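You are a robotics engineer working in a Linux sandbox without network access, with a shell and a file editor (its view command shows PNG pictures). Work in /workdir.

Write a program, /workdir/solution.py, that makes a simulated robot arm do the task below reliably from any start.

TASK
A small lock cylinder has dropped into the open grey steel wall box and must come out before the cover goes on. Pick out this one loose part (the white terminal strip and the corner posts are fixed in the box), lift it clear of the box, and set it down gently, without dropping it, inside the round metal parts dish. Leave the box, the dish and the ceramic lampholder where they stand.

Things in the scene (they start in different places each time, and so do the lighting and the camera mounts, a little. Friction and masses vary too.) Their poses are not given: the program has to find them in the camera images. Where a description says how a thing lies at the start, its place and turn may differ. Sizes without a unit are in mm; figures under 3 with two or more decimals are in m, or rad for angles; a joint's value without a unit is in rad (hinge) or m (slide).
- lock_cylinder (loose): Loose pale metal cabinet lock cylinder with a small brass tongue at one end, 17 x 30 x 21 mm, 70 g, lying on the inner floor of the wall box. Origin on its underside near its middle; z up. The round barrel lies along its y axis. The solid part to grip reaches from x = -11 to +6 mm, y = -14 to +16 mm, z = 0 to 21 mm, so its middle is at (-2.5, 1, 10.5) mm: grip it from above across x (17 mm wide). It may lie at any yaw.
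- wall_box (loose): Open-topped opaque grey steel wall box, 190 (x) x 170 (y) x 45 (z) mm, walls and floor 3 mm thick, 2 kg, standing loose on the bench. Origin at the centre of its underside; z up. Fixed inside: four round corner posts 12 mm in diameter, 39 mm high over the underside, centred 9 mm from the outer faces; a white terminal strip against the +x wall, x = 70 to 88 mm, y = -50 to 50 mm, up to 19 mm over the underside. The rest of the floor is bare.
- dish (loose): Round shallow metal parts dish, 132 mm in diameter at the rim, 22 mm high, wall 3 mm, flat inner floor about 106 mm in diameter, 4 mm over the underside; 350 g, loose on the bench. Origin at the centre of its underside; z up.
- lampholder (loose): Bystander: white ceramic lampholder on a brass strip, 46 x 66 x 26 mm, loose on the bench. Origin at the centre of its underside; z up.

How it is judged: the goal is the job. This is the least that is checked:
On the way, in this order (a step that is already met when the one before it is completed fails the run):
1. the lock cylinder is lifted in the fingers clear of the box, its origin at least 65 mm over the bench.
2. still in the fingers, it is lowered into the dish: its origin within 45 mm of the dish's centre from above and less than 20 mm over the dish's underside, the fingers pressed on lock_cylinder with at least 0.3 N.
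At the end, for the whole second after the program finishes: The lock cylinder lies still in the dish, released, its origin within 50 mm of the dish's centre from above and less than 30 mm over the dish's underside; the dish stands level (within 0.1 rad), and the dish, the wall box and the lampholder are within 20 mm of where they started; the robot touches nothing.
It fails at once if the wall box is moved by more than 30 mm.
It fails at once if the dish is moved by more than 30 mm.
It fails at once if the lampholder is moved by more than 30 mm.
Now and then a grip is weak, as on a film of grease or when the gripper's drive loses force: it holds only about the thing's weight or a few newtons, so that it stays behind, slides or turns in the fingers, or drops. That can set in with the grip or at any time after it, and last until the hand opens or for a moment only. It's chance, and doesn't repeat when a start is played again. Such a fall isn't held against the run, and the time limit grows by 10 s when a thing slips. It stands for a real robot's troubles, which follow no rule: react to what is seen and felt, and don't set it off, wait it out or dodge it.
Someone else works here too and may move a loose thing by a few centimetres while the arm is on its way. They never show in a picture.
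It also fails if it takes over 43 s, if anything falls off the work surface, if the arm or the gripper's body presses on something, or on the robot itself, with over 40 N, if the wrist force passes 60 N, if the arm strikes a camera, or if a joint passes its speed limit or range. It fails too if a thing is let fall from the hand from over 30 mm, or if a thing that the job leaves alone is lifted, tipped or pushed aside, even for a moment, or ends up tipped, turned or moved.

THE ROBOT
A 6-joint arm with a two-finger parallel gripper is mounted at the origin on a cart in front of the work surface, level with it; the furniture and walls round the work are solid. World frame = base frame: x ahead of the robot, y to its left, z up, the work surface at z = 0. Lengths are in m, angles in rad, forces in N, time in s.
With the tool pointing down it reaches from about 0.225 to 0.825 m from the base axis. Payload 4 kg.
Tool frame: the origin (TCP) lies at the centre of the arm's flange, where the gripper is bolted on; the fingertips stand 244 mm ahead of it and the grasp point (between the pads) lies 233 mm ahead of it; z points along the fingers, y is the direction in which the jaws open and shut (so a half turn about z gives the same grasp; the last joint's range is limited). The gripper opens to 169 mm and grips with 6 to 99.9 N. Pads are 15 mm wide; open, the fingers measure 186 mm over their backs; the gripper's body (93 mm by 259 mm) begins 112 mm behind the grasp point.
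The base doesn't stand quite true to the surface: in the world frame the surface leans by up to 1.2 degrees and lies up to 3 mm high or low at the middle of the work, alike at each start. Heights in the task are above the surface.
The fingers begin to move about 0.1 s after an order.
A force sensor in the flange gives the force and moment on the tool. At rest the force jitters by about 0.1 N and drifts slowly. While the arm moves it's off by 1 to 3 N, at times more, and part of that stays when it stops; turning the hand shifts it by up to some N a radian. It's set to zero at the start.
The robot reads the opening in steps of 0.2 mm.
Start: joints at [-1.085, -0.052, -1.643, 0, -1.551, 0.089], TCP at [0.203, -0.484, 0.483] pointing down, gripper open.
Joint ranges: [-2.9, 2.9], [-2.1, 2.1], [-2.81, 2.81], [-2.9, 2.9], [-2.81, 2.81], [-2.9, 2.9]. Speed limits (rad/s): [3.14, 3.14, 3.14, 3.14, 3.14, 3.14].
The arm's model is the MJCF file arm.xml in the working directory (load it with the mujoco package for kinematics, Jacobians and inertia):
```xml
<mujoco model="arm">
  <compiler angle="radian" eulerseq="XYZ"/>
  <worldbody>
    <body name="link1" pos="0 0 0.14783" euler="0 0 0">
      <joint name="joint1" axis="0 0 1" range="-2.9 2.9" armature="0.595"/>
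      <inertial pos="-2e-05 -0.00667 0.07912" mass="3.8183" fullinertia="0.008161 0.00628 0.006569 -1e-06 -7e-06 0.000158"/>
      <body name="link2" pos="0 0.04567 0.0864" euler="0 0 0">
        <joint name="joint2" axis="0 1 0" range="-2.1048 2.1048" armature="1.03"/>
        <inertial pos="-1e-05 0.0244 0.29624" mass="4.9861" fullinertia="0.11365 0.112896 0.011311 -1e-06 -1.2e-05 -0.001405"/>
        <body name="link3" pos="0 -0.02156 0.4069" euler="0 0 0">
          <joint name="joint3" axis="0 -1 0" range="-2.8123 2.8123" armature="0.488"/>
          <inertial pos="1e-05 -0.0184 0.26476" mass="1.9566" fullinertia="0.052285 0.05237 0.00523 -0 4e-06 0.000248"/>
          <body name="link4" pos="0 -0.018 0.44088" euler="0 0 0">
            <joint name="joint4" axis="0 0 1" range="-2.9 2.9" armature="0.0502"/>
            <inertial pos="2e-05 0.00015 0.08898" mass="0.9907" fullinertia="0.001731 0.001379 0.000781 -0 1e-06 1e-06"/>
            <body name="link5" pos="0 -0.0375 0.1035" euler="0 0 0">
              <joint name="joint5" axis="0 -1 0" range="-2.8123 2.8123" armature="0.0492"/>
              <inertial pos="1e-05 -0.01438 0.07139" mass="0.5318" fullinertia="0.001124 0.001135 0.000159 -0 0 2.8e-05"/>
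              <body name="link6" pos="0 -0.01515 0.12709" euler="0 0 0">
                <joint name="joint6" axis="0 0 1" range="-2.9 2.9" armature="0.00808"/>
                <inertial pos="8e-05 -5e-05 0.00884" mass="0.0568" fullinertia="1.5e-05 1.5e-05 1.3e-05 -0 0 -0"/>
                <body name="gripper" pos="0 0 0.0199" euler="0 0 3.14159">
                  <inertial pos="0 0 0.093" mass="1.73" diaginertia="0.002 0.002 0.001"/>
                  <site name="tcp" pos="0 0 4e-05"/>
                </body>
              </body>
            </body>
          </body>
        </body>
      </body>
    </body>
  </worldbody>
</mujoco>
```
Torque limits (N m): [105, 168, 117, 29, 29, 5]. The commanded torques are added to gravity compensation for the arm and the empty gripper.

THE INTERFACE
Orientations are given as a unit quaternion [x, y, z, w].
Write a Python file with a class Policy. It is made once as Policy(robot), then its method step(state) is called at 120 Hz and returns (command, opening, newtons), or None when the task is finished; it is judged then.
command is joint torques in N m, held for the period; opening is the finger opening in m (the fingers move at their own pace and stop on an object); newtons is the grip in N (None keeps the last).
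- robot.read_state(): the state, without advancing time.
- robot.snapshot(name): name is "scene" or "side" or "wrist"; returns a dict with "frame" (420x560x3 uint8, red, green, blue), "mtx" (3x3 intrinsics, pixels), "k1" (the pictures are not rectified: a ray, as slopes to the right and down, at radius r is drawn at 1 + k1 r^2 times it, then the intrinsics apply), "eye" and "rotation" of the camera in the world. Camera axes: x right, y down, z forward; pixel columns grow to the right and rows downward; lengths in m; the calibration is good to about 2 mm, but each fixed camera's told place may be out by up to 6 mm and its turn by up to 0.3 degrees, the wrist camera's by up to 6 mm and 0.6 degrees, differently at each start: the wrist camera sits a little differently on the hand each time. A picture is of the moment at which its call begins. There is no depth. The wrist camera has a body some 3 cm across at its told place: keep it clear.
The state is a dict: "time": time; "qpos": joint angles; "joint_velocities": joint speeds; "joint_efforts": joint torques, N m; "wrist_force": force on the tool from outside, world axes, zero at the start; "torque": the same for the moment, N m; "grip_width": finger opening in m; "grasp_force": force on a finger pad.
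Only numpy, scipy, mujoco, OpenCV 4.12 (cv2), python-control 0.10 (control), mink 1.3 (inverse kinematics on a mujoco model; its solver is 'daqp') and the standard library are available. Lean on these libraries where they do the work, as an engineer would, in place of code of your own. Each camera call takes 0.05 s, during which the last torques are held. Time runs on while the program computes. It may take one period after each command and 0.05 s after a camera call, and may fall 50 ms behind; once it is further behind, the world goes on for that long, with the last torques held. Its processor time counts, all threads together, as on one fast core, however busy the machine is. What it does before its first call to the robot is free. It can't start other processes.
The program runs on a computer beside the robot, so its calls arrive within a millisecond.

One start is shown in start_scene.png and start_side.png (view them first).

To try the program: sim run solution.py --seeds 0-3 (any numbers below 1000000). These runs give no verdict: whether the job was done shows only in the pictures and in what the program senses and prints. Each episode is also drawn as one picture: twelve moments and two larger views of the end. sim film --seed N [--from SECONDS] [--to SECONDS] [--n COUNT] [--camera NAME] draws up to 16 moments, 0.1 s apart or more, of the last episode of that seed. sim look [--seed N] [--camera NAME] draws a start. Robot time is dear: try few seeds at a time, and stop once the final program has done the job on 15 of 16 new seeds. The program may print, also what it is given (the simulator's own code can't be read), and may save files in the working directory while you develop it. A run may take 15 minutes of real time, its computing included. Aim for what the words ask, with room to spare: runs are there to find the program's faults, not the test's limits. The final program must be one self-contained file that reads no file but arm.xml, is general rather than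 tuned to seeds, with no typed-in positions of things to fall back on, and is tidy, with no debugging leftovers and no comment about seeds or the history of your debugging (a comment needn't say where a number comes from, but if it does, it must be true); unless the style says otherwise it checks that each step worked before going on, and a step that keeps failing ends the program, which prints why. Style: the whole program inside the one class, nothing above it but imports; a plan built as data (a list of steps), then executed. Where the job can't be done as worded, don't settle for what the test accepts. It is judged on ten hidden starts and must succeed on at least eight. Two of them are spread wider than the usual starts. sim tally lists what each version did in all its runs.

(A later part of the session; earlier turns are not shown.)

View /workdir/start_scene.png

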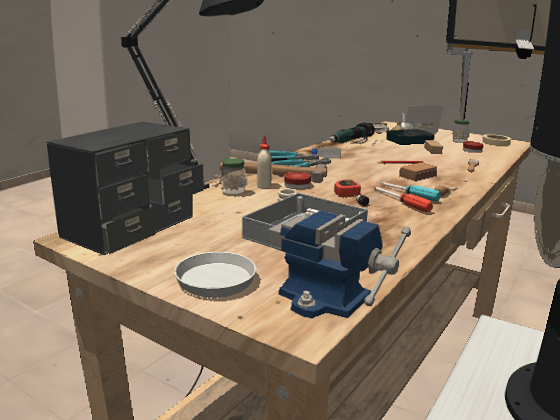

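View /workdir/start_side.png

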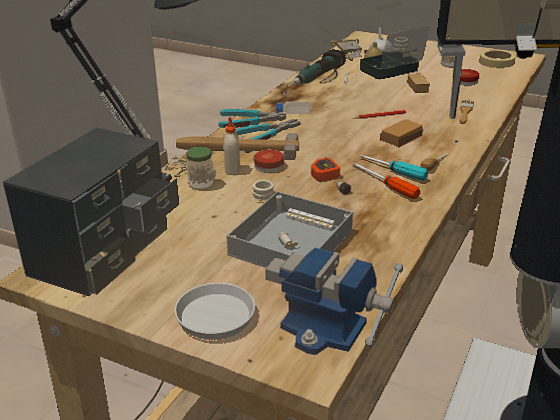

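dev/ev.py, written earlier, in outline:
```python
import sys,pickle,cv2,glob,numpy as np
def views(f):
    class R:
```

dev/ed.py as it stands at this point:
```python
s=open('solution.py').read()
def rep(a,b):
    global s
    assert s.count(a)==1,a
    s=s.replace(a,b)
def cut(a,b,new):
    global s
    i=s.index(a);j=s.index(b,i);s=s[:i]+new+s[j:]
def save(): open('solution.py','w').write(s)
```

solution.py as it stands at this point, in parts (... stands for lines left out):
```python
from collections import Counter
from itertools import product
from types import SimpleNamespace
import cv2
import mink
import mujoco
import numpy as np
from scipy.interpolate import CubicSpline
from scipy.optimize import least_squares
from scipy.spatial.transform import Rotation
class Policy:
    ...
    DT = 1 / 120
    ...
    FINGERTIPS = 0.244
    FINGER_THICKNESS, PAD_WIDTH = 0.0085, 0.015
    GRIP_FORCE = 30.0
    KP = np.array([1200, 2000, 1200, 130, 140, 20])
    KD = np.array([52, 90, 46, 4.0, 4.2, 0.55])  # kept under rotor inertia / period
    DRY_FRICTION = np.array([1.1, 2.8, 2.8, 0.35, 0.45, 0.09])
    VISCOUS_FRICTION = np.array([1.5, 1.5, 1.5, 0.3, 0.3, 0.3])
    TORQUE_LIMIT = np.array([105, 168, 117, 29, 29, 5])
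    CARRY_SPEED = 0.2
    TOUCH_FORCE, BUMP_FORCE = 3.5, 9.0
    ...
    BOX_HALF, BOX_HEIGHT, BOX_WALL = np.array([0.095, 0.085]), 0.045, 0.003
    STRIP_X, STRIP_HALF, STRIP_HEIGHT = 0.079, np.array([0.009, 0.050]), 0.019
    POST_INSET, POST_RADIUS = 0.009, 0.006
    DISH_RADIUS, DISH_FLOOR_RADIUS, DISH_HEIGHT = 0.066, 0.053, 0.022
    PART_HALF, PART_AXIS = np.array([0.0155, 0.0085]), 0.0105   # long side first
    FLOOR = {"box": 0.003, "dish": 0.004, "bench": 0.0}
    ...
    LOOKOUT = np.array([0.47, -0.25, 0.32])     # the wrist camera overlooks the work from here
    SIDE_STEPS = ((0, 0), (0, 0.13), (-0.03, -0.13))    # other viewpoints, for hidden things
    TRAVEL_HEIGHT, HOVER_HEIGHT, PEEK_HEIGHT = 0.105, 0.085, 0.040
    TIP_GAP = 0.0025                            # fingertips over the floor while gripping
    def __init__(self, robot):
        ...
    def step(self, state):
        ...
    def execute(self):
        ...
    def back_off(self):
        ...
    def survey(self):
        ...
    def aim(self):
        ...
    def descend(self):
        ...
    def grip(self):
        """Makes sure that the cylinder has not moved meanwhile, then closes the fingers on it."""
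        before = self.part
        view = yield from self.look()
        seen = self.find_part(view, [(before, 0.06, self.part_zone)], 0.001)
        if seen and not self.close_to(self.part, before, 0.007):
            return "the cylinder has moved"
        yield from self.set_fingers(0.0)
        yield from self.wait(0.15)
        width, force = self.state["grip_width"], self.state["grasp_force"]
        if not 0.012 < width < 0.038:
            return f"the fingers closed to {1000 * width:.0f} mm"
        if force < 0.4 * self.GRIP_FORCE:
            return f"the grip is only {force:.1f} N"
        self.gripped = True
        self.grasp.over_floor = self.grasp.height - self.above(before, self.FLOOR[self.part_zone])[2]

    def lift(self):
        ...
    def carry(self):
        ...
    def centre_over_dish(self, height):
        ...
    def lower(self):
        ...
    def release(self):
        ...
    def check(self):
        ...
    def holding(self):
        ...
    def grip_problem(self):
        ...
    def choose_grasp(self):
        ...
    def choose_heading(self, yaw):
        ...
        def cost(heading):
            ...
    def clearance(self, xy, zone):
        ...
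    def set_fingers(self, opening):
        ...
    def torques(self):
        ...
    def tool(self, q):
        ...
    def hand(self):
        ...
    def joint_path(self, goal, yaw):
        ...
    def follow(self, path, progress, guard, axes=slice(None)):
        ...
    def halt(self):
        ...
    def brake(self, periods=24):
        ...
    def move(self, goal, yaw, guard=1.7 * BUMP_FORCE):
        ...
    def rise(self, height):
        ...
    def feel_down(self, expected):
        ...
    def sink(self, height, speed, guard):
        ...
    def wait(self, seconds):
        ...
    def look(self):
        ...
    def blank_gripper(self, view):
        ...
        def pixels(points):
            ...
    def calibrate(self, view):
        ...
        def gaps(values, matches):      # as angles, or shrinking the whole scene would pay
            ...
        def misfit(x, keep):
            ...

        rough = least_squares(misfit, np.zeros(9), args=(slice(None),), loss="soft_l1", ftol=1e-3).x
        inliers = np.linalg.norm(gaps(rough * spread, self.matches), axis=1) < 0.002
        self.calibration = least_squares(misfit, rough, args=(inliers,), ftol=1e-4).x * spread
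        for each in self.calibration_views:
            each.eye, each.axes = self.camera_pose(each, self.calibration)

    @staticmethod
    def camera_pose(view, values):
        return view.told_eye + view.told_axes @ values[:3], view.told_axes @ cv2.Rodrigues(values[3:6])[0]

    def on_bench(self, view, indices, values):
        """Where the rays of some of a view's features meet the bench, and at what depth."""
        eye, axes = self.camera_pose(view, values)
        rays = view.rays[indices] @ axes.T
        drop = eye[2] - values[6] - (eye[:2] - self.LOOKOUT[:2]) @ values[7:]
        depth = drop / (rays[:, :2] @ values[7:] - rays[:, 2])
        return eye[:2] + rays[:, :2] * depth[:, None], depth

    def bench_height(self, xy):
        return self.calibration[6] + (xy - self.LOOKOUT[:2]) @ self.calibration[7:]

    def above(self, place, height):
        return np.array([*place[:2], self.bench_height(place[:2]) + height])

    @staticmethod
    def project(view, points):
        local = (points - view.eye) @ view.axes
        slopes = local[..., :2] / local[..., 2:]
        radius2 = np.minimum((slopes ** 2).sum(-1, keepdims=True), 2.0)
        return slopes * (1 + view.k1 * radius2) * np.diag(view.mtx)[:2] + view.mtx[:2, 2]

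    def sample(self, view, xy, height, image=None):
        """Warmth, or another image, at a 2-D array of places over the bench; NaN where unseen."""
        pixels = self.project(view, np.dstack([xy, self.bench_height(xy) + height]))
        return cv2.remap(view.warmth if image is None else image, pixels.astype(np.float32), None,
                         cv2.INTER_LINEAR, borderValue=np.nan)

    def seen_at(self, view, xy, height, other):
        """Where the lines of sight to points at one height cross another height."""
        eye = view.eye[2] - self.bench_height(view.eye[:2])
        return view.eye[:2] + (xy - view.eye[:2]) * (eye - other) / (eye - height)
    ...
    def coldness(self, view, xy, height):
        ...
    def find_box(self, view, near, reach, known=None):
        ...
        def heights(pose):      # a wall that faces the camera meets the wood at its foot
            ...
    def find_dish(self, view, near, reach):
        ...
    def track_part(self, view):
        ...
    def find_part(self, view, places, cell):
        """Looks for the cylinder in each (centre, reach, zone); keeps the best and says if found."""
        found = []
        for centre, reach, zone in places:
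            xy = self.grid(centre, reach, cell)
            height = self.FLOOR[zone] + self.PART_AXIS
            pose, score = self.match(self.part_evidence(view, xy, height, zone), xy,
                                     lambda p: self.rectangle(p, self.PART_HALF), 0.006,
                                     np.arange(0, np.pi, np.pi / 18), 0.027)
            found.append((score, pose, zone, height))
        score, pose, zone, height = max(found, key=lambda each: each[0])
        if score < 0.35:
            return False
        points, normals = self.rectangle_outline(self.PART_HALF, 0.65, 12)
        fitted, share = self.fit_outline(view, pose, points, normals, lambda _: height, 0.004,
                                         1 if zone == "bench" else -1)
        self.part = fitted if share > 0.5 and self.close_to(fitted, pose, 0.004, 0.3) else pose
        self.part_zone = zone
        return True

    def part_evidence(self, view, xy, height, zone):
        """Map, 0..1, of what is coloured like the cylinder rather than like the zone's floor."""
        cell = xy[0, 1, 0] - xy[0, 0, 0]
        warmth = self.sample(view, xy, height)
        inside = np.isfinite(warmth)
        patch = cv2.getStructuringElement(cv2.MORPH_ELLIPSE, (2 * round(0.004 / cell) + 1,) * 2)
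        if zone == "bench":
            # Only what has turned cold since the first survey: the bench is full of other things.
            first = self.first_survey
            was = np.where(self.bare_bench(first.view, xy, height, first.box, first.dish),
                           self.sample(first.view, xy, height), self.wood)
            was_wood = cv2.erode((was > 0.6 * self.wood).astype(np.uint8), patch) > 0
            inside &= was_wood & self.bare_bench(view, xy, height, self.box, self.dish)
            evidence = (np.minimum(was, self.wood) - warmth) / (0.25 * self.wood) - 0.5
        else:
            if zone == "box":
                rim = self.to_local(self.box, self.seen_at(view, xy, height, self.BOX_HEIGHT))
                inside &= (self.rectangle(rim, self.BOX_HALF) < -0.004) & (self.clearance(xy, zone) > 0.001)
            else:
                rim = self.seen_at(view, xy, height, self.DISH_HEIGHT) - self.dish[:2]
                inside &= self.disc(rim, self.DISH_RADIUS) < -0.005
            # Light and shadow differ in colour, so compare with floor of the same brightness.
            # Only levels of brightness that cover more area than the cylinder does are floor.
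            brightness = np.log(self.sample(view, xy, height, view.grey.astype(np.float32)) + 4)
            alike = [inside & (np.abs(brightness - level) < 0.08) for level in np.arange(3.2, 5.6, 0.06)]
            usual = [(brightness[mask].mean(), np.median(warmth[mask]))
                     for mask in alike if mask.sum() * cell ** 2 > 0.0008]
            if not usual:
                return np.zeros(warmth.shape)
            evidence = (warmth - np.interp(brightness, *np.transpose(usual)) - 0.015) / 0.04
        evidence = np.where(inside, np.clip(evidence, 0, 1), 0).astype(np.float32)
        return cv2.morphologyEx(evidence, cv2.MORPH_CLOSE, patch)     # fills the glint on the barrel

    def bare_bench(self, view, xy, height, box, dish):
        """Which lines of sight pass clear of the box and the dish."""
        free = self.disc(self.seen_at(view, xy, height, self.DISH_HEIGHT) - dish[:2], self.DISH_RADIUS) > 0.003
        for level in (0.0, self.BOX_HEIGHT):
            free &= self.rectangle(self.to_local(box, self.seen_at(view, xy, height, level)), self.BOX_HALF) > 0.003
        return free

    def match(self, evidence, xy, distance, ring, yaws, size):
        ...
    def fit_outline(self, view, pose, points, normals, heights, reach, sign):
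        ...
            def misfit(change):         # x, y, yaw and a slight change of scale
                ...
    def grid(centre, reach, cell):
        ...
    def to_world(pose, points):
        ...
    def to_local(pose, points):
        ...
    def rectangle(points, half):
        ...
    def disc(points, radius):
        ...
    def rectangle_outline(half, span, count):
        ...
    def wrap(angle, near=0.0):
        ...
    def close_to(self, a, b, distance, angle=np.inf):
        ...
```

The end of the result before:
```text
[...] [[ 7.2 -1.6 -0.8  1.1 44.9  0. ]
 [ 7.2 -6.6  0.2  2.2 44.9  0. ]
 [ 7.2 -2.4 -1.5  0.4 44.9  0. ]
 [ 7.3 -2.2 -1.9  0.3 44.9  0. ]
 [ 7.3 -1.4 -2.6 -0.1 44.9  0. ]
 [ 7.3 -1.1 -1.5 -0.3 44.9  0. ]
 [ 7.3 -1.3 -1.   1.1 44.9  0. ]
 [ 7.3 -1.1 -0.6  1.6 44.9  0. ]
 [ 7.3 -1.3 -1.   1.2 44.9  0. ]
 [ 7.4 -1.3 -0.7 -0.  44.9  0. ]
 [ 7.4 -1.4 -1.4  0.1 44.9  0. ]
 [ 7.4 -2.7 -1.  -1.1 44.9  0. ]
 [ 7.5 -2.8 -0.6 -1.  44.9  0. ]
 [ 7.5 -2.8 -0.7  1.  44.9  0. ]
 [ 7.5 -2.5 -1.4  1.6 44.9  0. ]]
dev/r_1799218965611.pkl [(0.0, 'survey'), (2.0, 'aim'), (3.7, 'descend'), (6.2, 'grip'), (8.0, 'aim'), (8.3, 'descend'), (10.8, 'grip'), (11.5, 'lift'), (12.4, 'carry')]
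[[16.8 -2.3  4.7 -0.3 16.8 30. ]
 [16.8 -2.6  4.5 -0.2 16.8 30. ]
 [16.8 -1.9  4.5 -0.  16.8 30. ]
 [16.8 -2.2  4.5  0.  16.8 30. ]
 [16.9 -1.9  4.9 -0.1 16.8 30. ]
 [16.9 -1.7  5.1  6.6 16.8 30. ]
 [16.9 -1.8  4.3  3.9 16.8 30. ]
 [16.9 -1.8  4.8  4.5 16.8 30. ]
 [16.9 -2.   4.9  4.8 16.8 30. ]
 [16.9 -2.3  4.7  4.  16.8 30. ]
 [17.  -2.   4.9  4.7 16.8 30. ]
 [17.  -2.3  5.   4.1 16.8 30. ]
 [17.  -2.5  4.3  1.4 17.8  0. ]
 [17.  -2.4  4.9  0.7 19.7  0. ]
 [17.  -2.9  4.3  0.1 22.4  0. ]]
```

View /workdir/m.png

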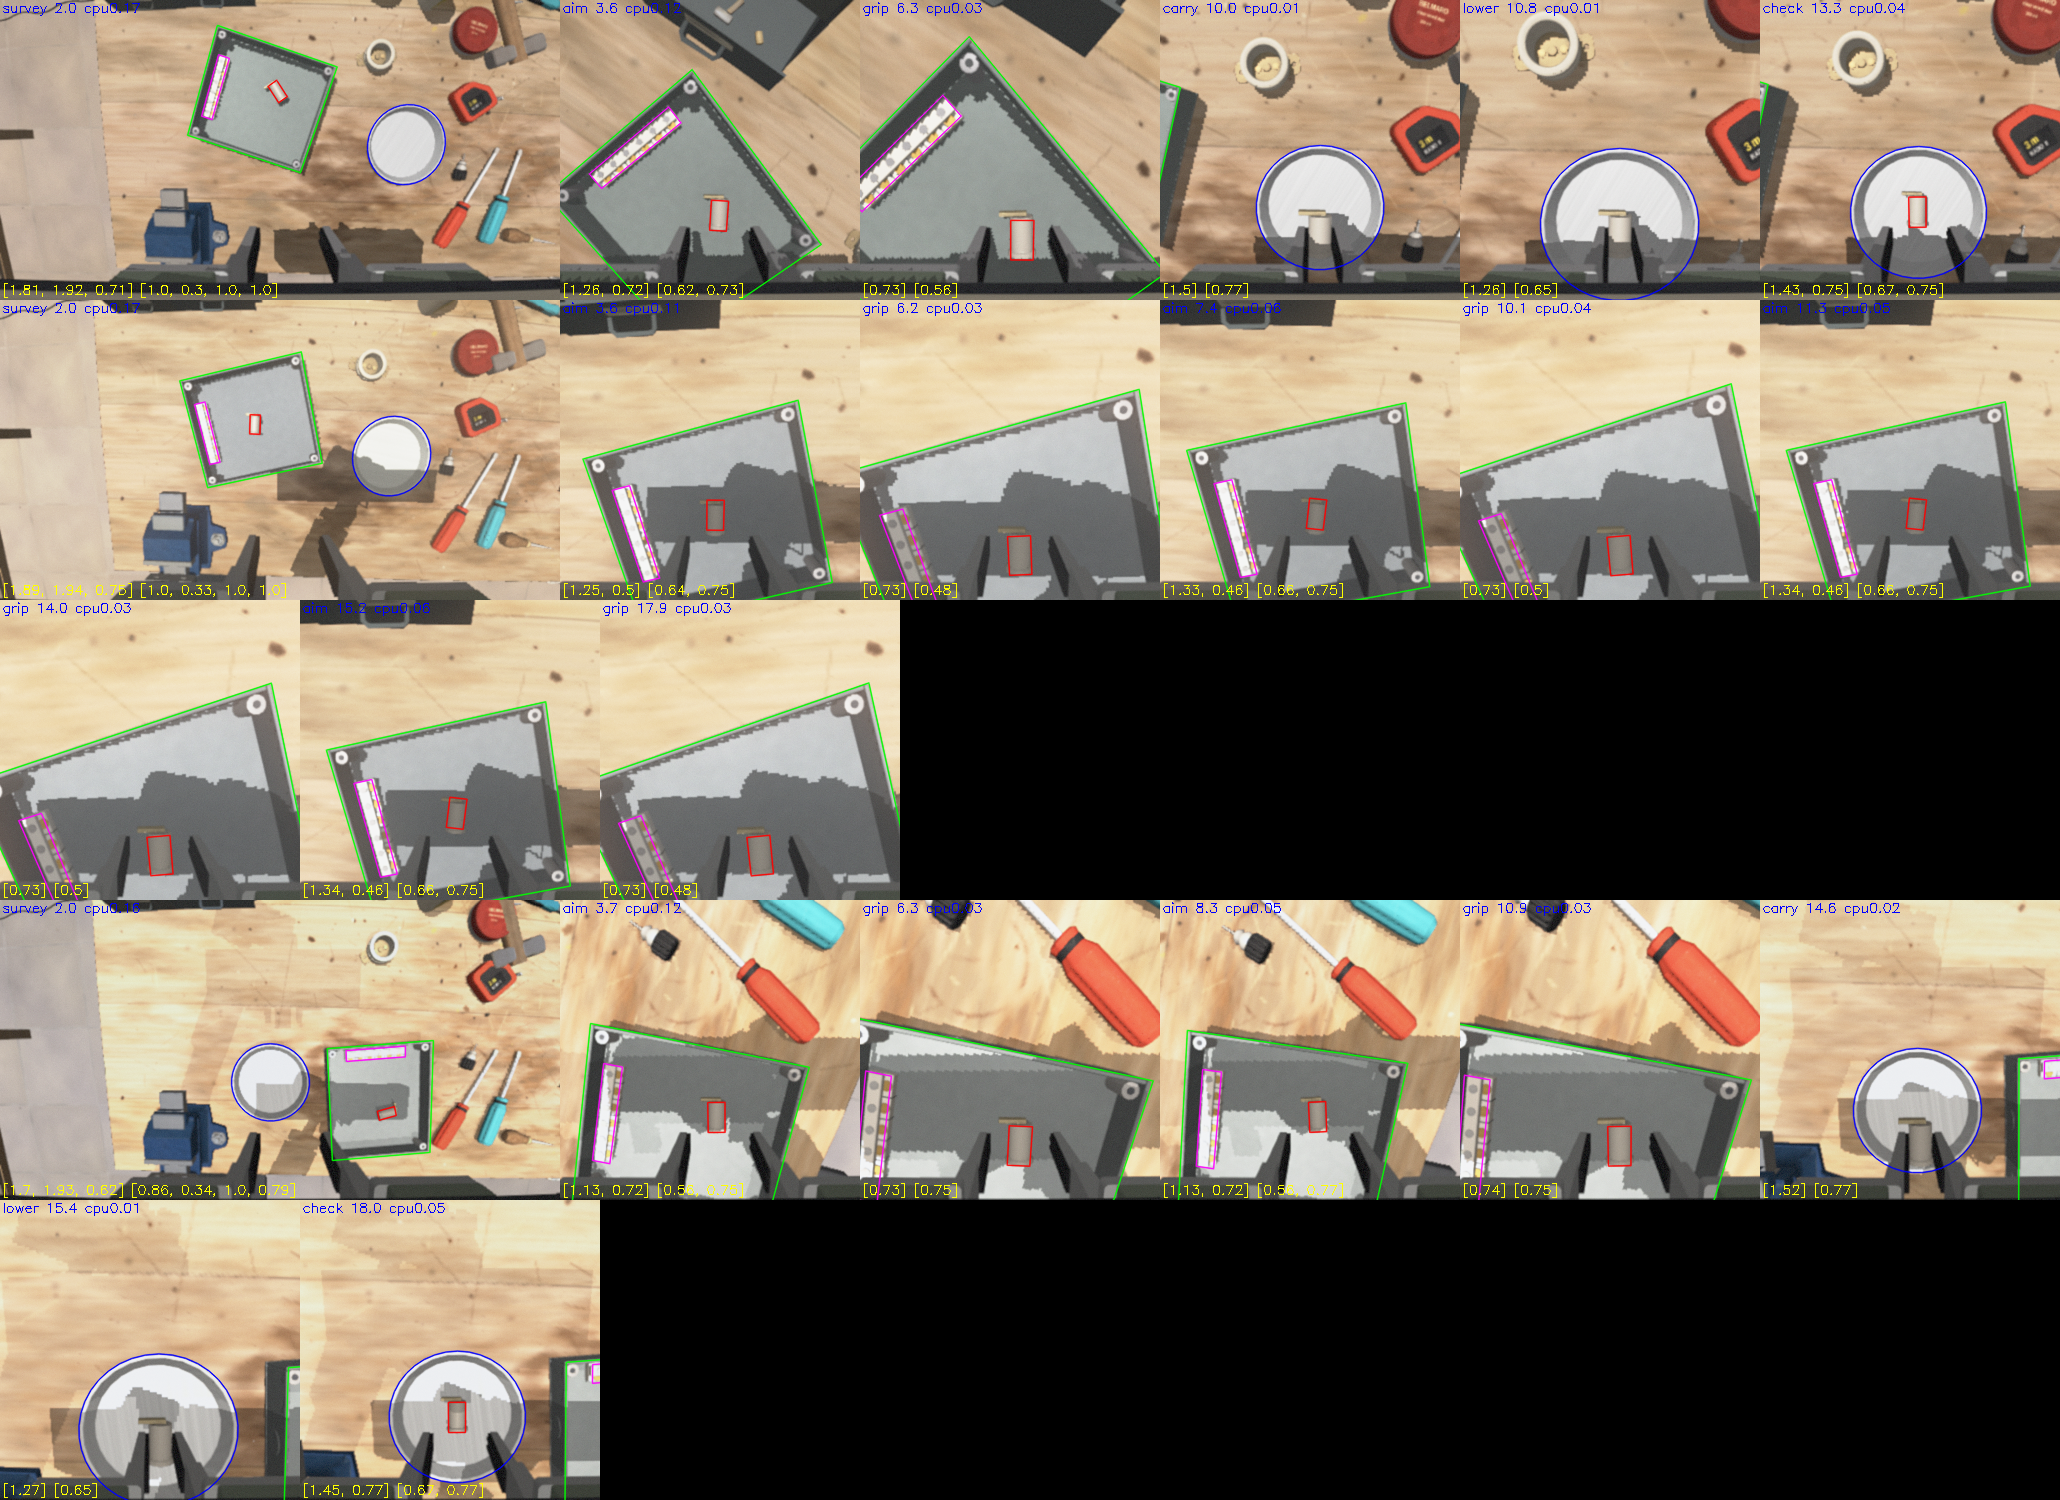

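```bash
cd /workdir; cp dev/old/r_* dev/; cat > dev/o2.py <<'E'
import sys,time;sys.path.insert(0,'dev')
from ev import *
R=[]
for f in sorted(glob.glob('dev/r_*')):
    for P,v,c in views(f):
        if c['step'] not in('survey','aim','grip','check') or c['part'] is None or c['zone']=='bench' or (c['step']=='survey' and len(c.get('m',[]))<3): continue
        sc=[];m=P.match
        def mm(e,xy,*a):
            p,s=m(e,xy,*a);e=e.copy();e[np.linalg.norm(xy-p[:2],axis=2)<.022]=0;sc.append((s,m(e,xy,*a)[1]));return p,s
        P.match=mm;old=P.part;P.find_part(v,[(old,.08,c['zone'])],.0015 if c['step']=='survey' else .001);del P.match
        R.append((round(sc[0][0],2),round(sc[0][1],2),f[-9:-4],c['step'],c['zone'],round(float(np.linalg.norm(P.part[:2]-old[:2]))*1e3,1)))
print(len(R));R.sort();print(*R[:9],sep='\n');print('margin');R.sort(key=lambda r:r[0]-r[1]);print(*R[:7],sep='\n');print('moved');R.sort(key=lambda r:-r[5]);print(*R[:10],sep='\n')
E
python dev/o2.py; python - <<'E'
import sys;sys.path.insert(0,'dev')
from ed import *
cut("            # Light and shadow differ","        evidence = np.where(inside",'''            # The second pass leaves out of the floor whatever stood out in the first.
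            brightness = np.log(self.sample(view, xy, height, view.grey.astype(np.float32)) + 4)
            suspect = inside & (self.excess_warmth(warmth, brightness, inside, cell) > 0.035)
            floor = inside & (cv2.dilate(suspect.astype(np.uint8), patch) == 0)
            evidence = (self.excess_warmth(warmth, brightness, floor, cell) - 0.015) / 0.04
''')
rep("    def bare_bench",'''    @staticmethod
    def excess_warmth(warmth, brightness, floor, cell):
        """Warmth over that of equally bright floor, as light and shadow differ in colour.
        Only levels of brightness that cover more area than the cylinder does are used."""
        alike = [floor & (np.abs(brightness - level) < 0.08) for level in np.arange(3.2, 5.6, 0.06)]
        usual = [(brightness[mask].mean(), np.median(warmth[mask]))
                 for mask in alike if mask.sum() * cell ** 2 > 0.0008]
        if not usual:
            return np.zeros(warmth.shape)
        return warmth - np.interp(brightness, *np.transpose(usual))

    def bare_bench''')
rep("self.close_to(fitted, pose, 0.004, 0.3)","self.close_to(fitted, pose, 0.006, 0.3)")
rep("self.close_to(self.part, before, 0.007)","self.close_to(self.part, before, 0.009)")
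rep("""            free &= self.rectangle(self.to_local(box, self.seen_at(view, xy, height, level)), self.BOX_HALF) > 0.003
""","""            local = self.to_local(box, self.seen_at(view, xy, height, level))
            free &= self.rectangle(local, self.BOX_HALF) > 0.003
""")
save()
E
echo ---- after; python dev/o2.py; python -c "
import gc,time,solution,numpy as np
P=solution.Policy(None);t=time.time();gc.collect();print('gc',time.time()-t)
P.q_ref=np.array([-1.085,-0.052,-1.643,0,-1.551,0.089])
for i in range(3):t=time.time();P.joint_path(P.LOOKOUT,0.);print('ik',time.time()-t)"; grep -e 'seed 102 drawn' -e 'seed 114 drawn' final.txt
```

```text
180
(0.25, 0.0, '56725', 'aim', 'box', 0.0)
(0.42, 0.09, '51281', 'check', 'dish', 0.0)
(0.45, 0.27, '64725', 'aim', 'box', 9.5)
(0.46, 0.18, '64725', 'aim', 'box', 0.2)
(0.49, 0.32, '19294', 'check', 'dish', 3.5)
(0.5, 0.15, '64725', 'aim', 'box', 0.3)
(0.54, 0.01, '71541', 'check', 'dish', 0.0)
(0.57, 0.14, '64725', 'aim', 'box', 0.0)
(0.58, 0.65, '23288', 'survey', 'box', 72.1)
margin
(0.58, 0.65, '23288', 'survey', 'box', 72.1)
(0.72, 0.56, '96907', 'survey', 'box', 35.4)
(0.49, 0.32, '19294', 'check', 'dish', 3.5)
(0.45, 0.27, '64725', 'aim', 'box', 9.5)
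(0.7, 0.5, '35120', 'survey', 'box', 0.4)
(0.25, 0.0, '56725', 'aim', 'box', 0.0)
(0.46, 0.18, '64725', 'aim', 'box', 0.2)
moved
(0.58, 0.65, '23288', 'survey', 'box', 72.1)
(0.78, 0.0, '76549', 'survey', 'dish', 59.2)
(0.78, 0.0, '76549', 'survey', 'dish', 57.8)
(0.72, 0.56, '96907', 'survey', 'box', 35.4)
(0.7, 0.2, '23288', 'aim', 'box', 26.3)
(0.73, 0.09, '96907', 'aim', 'box', 22.0)
(0.45, 0.27, '64725', 'aim', 'box', 9.5)
(0.73, 0.03, '84692', 'check', 'dish', 6.4)
(0.72, 0.16, '18770', 'grip', 'box', 3.9)
(0.49, 0.32, '19294', 'check', 'dish', 3.5)
---- after
180
(0.25, 0.0, '56725', 'aim', 'box', 0.0)
(0.47, 0.09, '51281', 'check', 'dish', 0.0)
(0.55, 0.01, '71541', 'check', 'dish', 0.0)
(0.62, 0.13, '65611', 'survey', 'box', 0.8)
(0.62, 0.24, '23288', 'aim', 'box', 1.0)
(0.62, 0.6, '19294', 'check', 'dish', 44.1)
(0.65, 0.01, '54740', 'survey', 'box', 1.5)
(0.65, 0.01, '54740', 'survey', 'box', 1.5)
(0.65, 0.02, '54740', 'survey', 'box', 1.5)
margin
(0.62, 0.6, '19294', 'check', 'dish', 44.1)
(0.66, 0.57, '23288', 'survey', 'box', 36.4)
(0.71, 0.57, '96907', 'survey', 'box', 35.4)
(0.69, 0.52, '35120', 'survey', 'box', 0.4)
(0.25, 0.0, '56725', 'aim', 'box', 0.0)
(0.73, 0.45, '24530', 'aim', 'box', 0.2)
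(0.74, 0.42, '24530', 'grip', 'box', 4.8)
moved
(0.8, 0.01, '76549', 'survey', 'dish', 59.0)
(0.81, 0.01, '76549', 'survey', 'dish', 57.8)
(0.62, 0.6, '19294', 'check', 'dish', 44.1)
(0.66, 0.57, '23288', 'survey', 'box', 36.4)
(0.71, 0.57, '96907', 'survey', 'box', 35.4)
(0.7, 0.2, '23288', 'aim', 'box', 26.3)
(0.73, 0.09, '96907', 'aim', 'box', 22.0)
(0.73, 0.03, '84692', 'check', 'dish', 6.4)
(0.73, 0.23, '64725', 'aim', 'box', 5.9)
(0.73, 0.22, '64725', 'aim', 'box', 5.9)
gc 0.023801565170288086
ik 0.0054569244384765625
ik 0.004163503646850586
ik 0.004032611846923828
seed 102 drawn, picture: /workdir/pics/film_48_102.png
seed 114 drawn, picture: /workdir/pics/film_48_114.png
```

```bash
cd /workdir; cat > dev/e2.py <<'E'
import sys;sys.path.insert(0,'dev')
from ev import *
T=[]
for k,st in (('19294','check'),('51281','check'),('71541','check'),('35120','survey'),('24530','aim'),('64725','aim')):
    for P,v,c in views(glob.glob(f'dev/r_*{k}.pkl')[0]):
        if c['step']==st:
            z=c['zone'];xy=P.grid(P.part,.08,.001);h=P.FLOOR[z]+.0105
            w=P.sample(v,xy,h);e=P.part_evidence(v,xy,h,z)
            px=P.project(v,np.dstack([xy,P.bench_height(xy)+h])).astype(np.float32);im=cv2.remap(c['frame'][:,:,::-1].copy(),px,None,1)
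            col=cv2.applyColorMap(np.clip((np.nan_to_num(w)+.1)/.35*255,0,255).astype(np.uint8),2)
            T.append(cv2.resize(np.vstack([im,col,cv2.cvtColor((e*255).astype(np.uint8),8)]),None,fx=2,fy=2));break
cv2.imwrite('m.png',np.hstack(T))
a=[cv2.imread(f'pics/film_48_{s}.png') for s in(102,114)];cv2.imwrite('m2.png',np.hstack(a))
E
python dev/e2.py
```

View /workdir/m.png

View /workdir/m2.png

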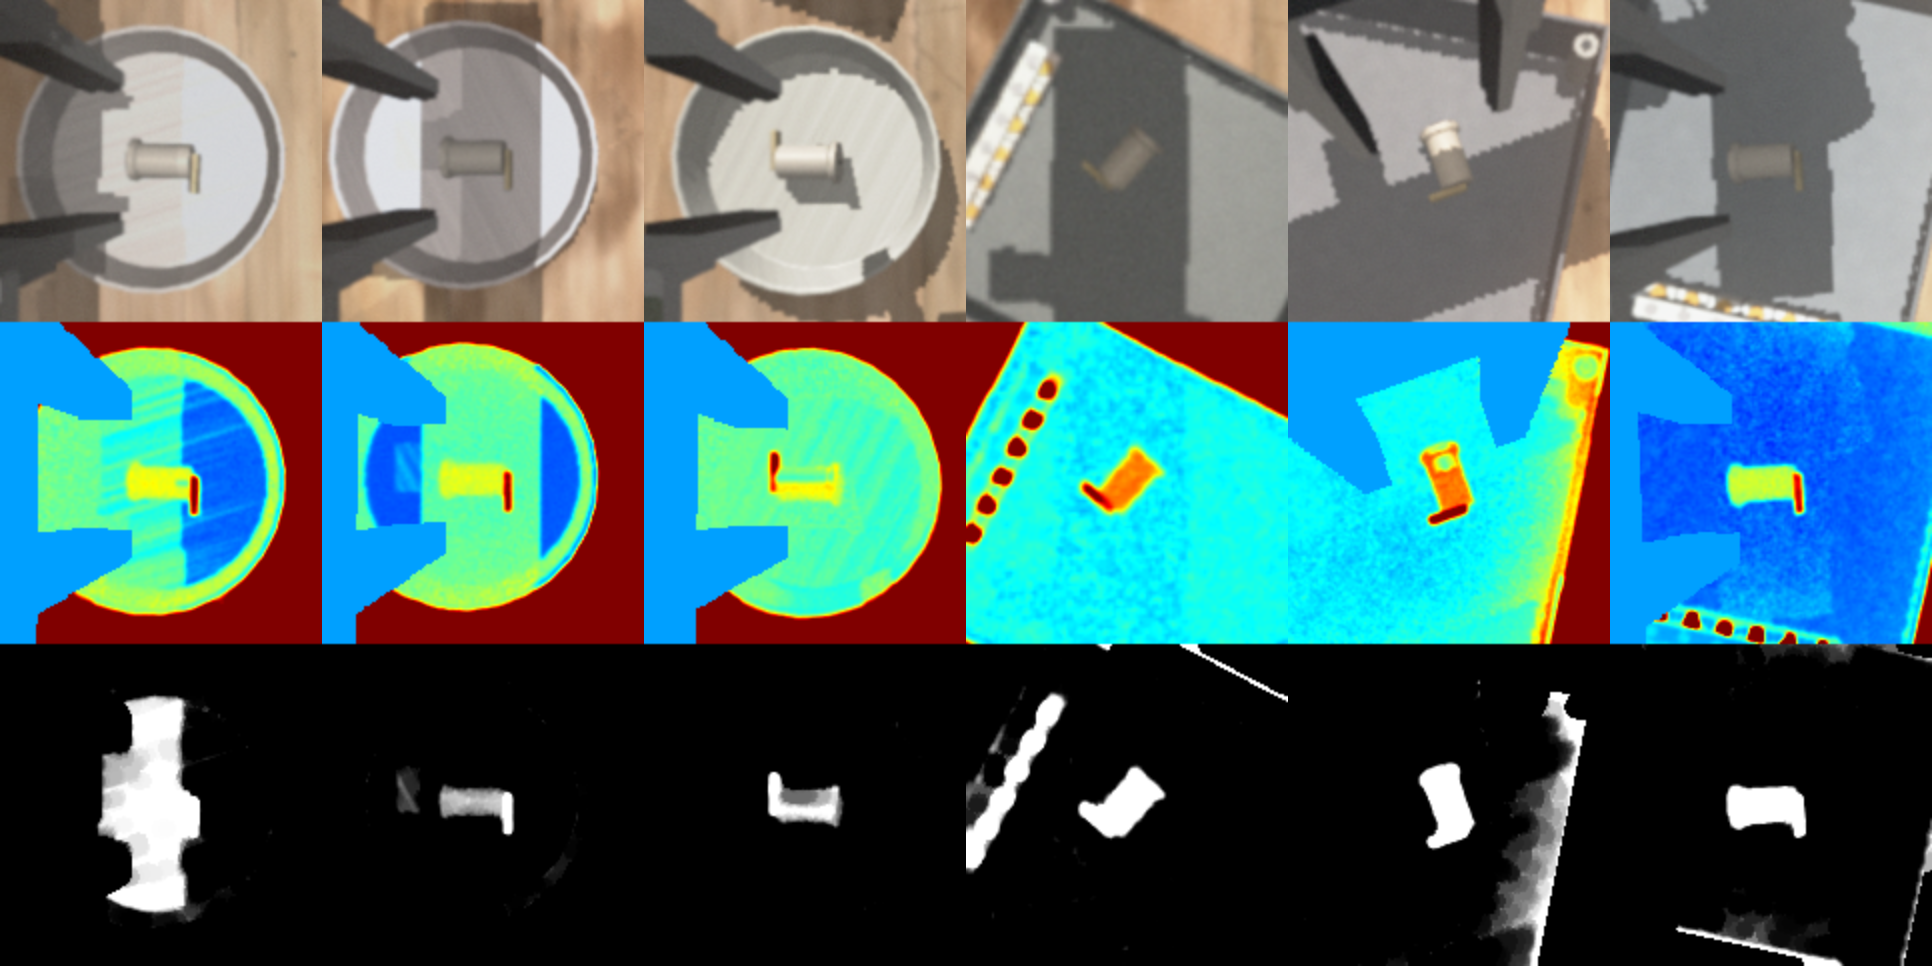

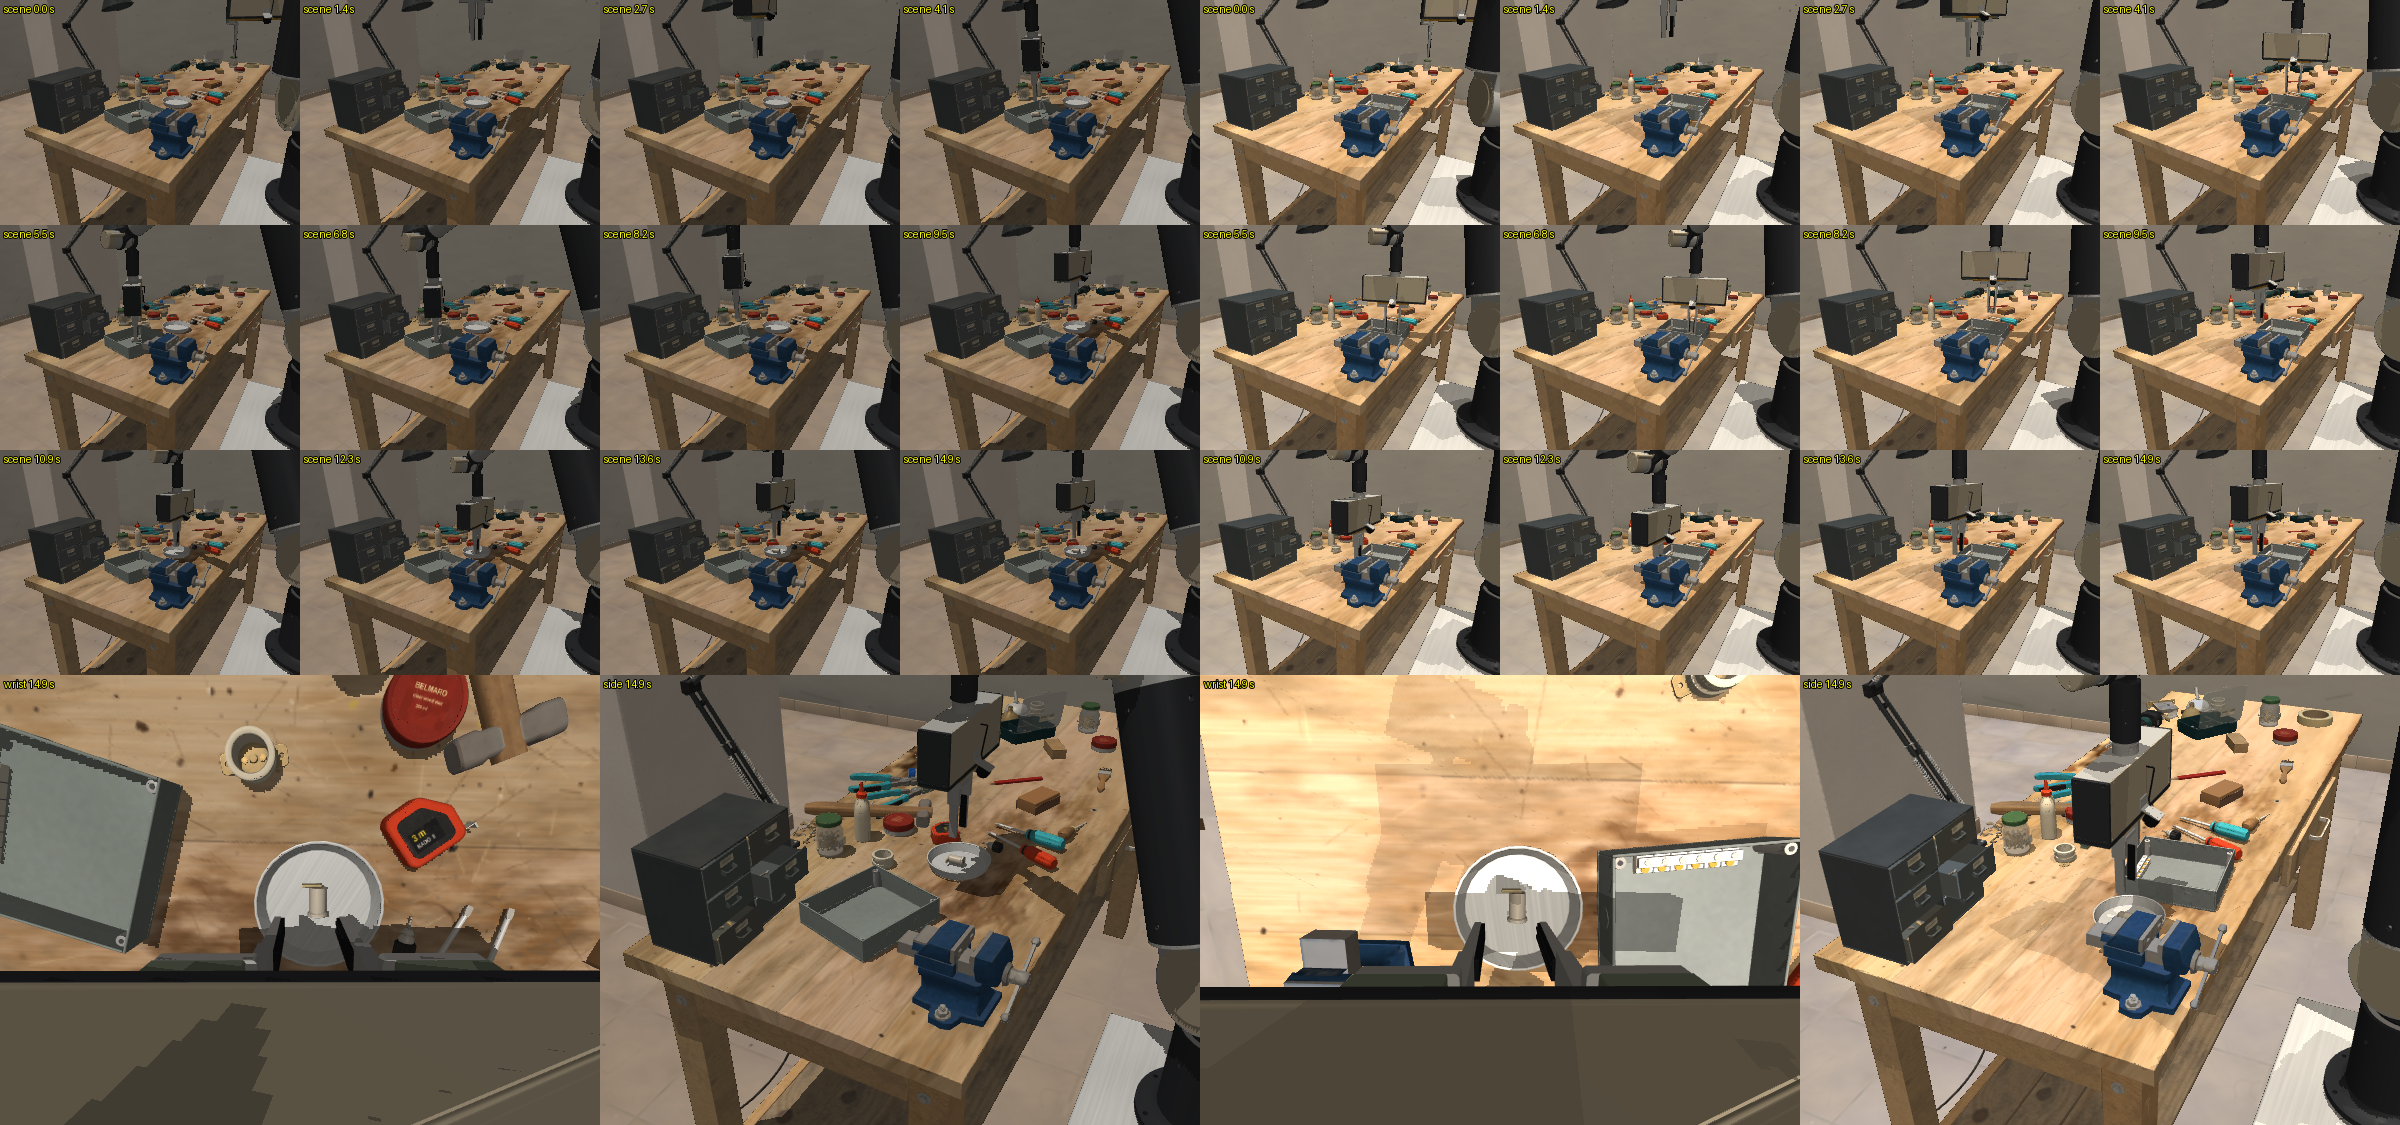

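```bash
cd /workdir; python - <<'E'
import sys;sys.path.insert(0,'dev')
from ed import *
rep('''        """Warmth over that of equally bright floor, as light and shadow differ in colour.
        Only levels of brightness that cover more area than the cylinder does are used."""''','''        """Warmth over that of equally bright floor, as light and shadow differ in colour.
        Only levels of brightness that cover more area than the cylinder does are used, and
        warm patches wider than the cylinder are discounted."""''')
rep("    def excess_warmth(warmth, brightness, floor, cell):","    def excess_warmth(warmth, brightness, inside, floor, cell):")
rep('''        return warmth - np.interp(brightness, *np.transpose(usual))
''','''        excess = np.where(inside, warmth - np.interp(brightness, *np.transpose(usual)), 0)
        wide = cv2.getStructuringElement(cv2.MORPH_ELLIPSE, (2 * round(0.013 / cell) + 1,) * 2)
        return cv2.morphologyEx(np.maximum(excess, 0).astype(np.float32), cv2.MORPH_TOPHAT, wide)
''')
rep("suspect = inside & (self.excess_warmth(warmth, brightness, inside, cell) > 0.035)","suspect = self.excess_warmth(warmth, brightness, inside, inside, cell) > 0.035")
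rep("(warmth, brightness, floor, cell) - 0.015","(warmth, brightness, inside, floor, cell) - 0.015")
save()
E
sed -i "s/^for f in sorted(glob.glob('dev\/r_\*')):/for f in [f for f in sorted(glob.glob('dev\/r_*')) if f[-9:-4] not in('23288','96907','56725')]:/" dev/o2.py; python dev/o2.py
```

```text
158
(0.47, 0.09, '51281', 'check', 'dish', 0.0)
(0.5, 0.43, '19294', 'check', 'dish', 44.0)
(0.55, 0.01, '71541', 'check', 'dish', 0.0)
(0.62, 0.06, '65611', 'survey', 'box', 0.9)
(0.65, 0.01, '54740', 'survey', 'box', 1.5)
(0.65, 0.12, '29383', 'survey', 'box', 0.2)
(0.65, 0.14, '28160', 'survey', 'box', 0.1)
(0.66, 0.01, '54740', 'survey', 'box', 1.0)
(0.66, 0.01, '54740', 'survey', 'box', 1.5)
margin
(0.5, 0.43, '19294', 'check', 'dish', 44.0)
(0.69, 0.51, '35120', 'survey', 'box', 0.4)
(0.73, 0.45, '24530', 'aim', 'box', 0.2)
(0.74, 0.42, '24530', 'grip', 'box', 4.8)
(0.7, 0.35, '35120', 'grip', 'box', 0.0)
(0.72, 0.35, '49919', 'aim', 'box', 0.1)
(0.72, 0.34, '51281', 'grip', 'box', 0.3)
moved
(0.8, 0.01, '76549', 'survey', 'dish', 59.0)
(0.81, 0.01, '76549', 'survey', 'dish', 57.8)
(0.5, 0.43, '19294', 'check', 'dish', 44.0)
(0.73, 0.03, '84692', 'check', 'dish', 6.4)
(0.73, 0.23, '64725', 'aim', 'box', 5.9)
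(0.73, 0.22, '64725', 'aim', 'box', 5.9)
(0.73, 0.24, '64725', 'aim', 'box', 5.7)
(0.73, 0.26, '64725', 'aim', 'box', 5.5)
(0.74, 0.42, '24530', 'grip', 'box', 4.8)
(0.73, 0.13, '34862', 'grip', 'box', 4.2)
```

```bash
cd /workdir; sim run solution.py --seeds 108,200-215 | tee final.txt | grep -v -e drawn -e printed; python - <<'E'
import re,cv2,numpy as np
T=[]
for s,p in re.findall(r'seed (\d+) drawn, picture: (\S+)',open('final.txt').read()):
    im=cv2.imread(p)[675:];a=np.hstack([cv2.resize(im[130:320,200:430],(230,190)),cv2.resize(im[120:370,720:1040],(243,190))]);cv2.putText(a,s,(3,15),0,.6,(255,0,0),2);T.append(a)
T+=[T[0]*0]*(-len(T)%4);cv2.imwrite('m.png',np.vstack([np.hstack(T[i:i+4]) for i in range(0,len(T),4)]))
E
```

View /workdir/m.png

```text
seed 108: ran (14.76 s, 0.18 s of it while the program computed)
  peaks (forces smoothed over 0.04 s; joint_speed as a share of its limit): {'wrist_N': 3.9, 'joint_speed': 0.27}
    13.4 s: done, the lock cylinder lies in the dish.
seed 200: ran (14.66 s, 0.17 s of it while the program computed)
  peaks (forces smoothed over 0.04 s; joint_speed as a share of its limit): {'wrist_N': 4.43, 'joint_speed': 0.27}
    13.3 s: done, the lock cylinder lies in the dish.
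seed 201: ran (15.42 s, 0.17 s of it while the program computed)
  peaks (forces smoothed over 0.04 s; joint_speed as a share of its limit): {'wrist_N': 4.25, 'joint_speed': 0.4}
    14.1 s: done, the lock cylinder lies in the dish.
seed 202: ran (14.47 s, 0.18 s of it while the program computed)
  peaks (forces smoothed over 0.04 s; joint_speed as a share of its limit): {'wrist_N': 4.58, 'joint_speed': 0.39}
    13.1 s: done, the lock cylinder lies in the dish.
seed 203: ran (15.32 s, 0.2 s of it while the program computed)
  peaks (forces smoothed over 0.04 s; joint_speed as a share of its limit): {'wrist_N': 4.15, 'joint_speed': 0.55}
    14.0 s: done, the lock cylinder lies in the dish.
seed 204: ran (16.11 s, 0.18 s of it while the program computed)
  peaks (forces smoothed over 0.04 s; joint_speed as a share of its limit): {'wrist_N': 4.38, 'joint_speed': 0.55}
    14.8 s: done, the lock cylinder lies in the dish.
seed 205: ran (15.07 s, 0.21 s of it while the program computed)
  peaks (forces smoothed over 0.04 s; joint_speed as a share of its limit): {'wrist_N': 4.9, 'joint_speed': 0.27}
    13.7 s: done, the lock cylinder lies in the dish.
seed 206: ran (14.94 s, 0.2 s of it while the program computed)
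  peaks (forces smoothed over 0.04 s; joint_speed as a share of its limit): {'wrist_N': 3.9, 'joint_speed': 0.32}
    13.6 s: done, the lock cylinder lies in the dish.
seed 207: ran (15.12 s, 0.21 s of it while the program computed)
  peaks (forces smoothed over 0.04 s; joint_speed as a share of its limit): {'wrist_N': 4.32, 'joint_speed': 0.38}
    13.8 s: done, the lock cylinder lies in the dish.
seed 208: ran (15.27 s, 0.23 s of it while the program computed)
  peaks (forces smoothed over 0.04 s; joint_speed as a share of its limit): {'wrist_N': 4.42, 'joint_speed': 0.27}
    13.9 s: done, the lock cylinder lies in the dish.
seed 209: ran (16.6 s, 0.21 s of it while the program computed)
  peaks (forces smoothed over 0.04 s; joint_speed as a share of its limit): {'wrist_N': 4.19, 'joint_speed': 0.55}
    15.2 s: done, the lock cylinder lies in the dish.
seed 210: ran (14.97 s, 0.22 s of it while the program computed)
  peaks (forces smoothed over 0.04 s; joint_speed as a share of its limit): {'wrist_N': 4.36, 'joint_speed': 0.27}
    13.6 s: done, the lock cylinder lies in the dish.
seed 211: ran (14.68 s, 0.22 s of it while the program computed)
  peaks (forces smoothed over 0.04 s; joint_speed as a share of its limit): {'wrist_N': 5.01, 'joint_speed': 0.55}
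    13.3 s: done, the lock cylinder lies in the dish.
seed 212: ran (14.79 s, 0.22 s of it while the program computed)
  peaks (forces smoothed over 0.04 s; joint_speed as a share of its limit): {'wrist_N': 4.27, 'joint_speed': 0.27}
    13.4 s: done, the lock cylinder lies in the dish.
seed 213: ran (16.44 s, 0.21 s of it while the program computed)
  peaks (forces smoothed over 0.04 s; joint_speed as a share of its limit): {'wrist_N': 4.04, 'joint_speed': 0.39}
    15.1 s: done, the lock cylinder lies in the dish.
seed 214: ran (15.69 s, 0.21 s of it while the program computed)
  peaks (forces smoothed over 0.04 s; joint_speed as a share of its limit): {'wrist_N': 4.55, 'joint_speed': 0.42}
    14.3 s: done, the lock cylinder lies in the dish.
seed 215: ran (15.7 s, 0.2 s of it while the program computed)
  peaks (forces smoothed over 0.04 s; joint_speed as a share of its limit): {'wrist_N': 4.51, 'joint_speed': 0.41}
    14.3 s: done, the lock cylinder lies in the dish.
17 run
```

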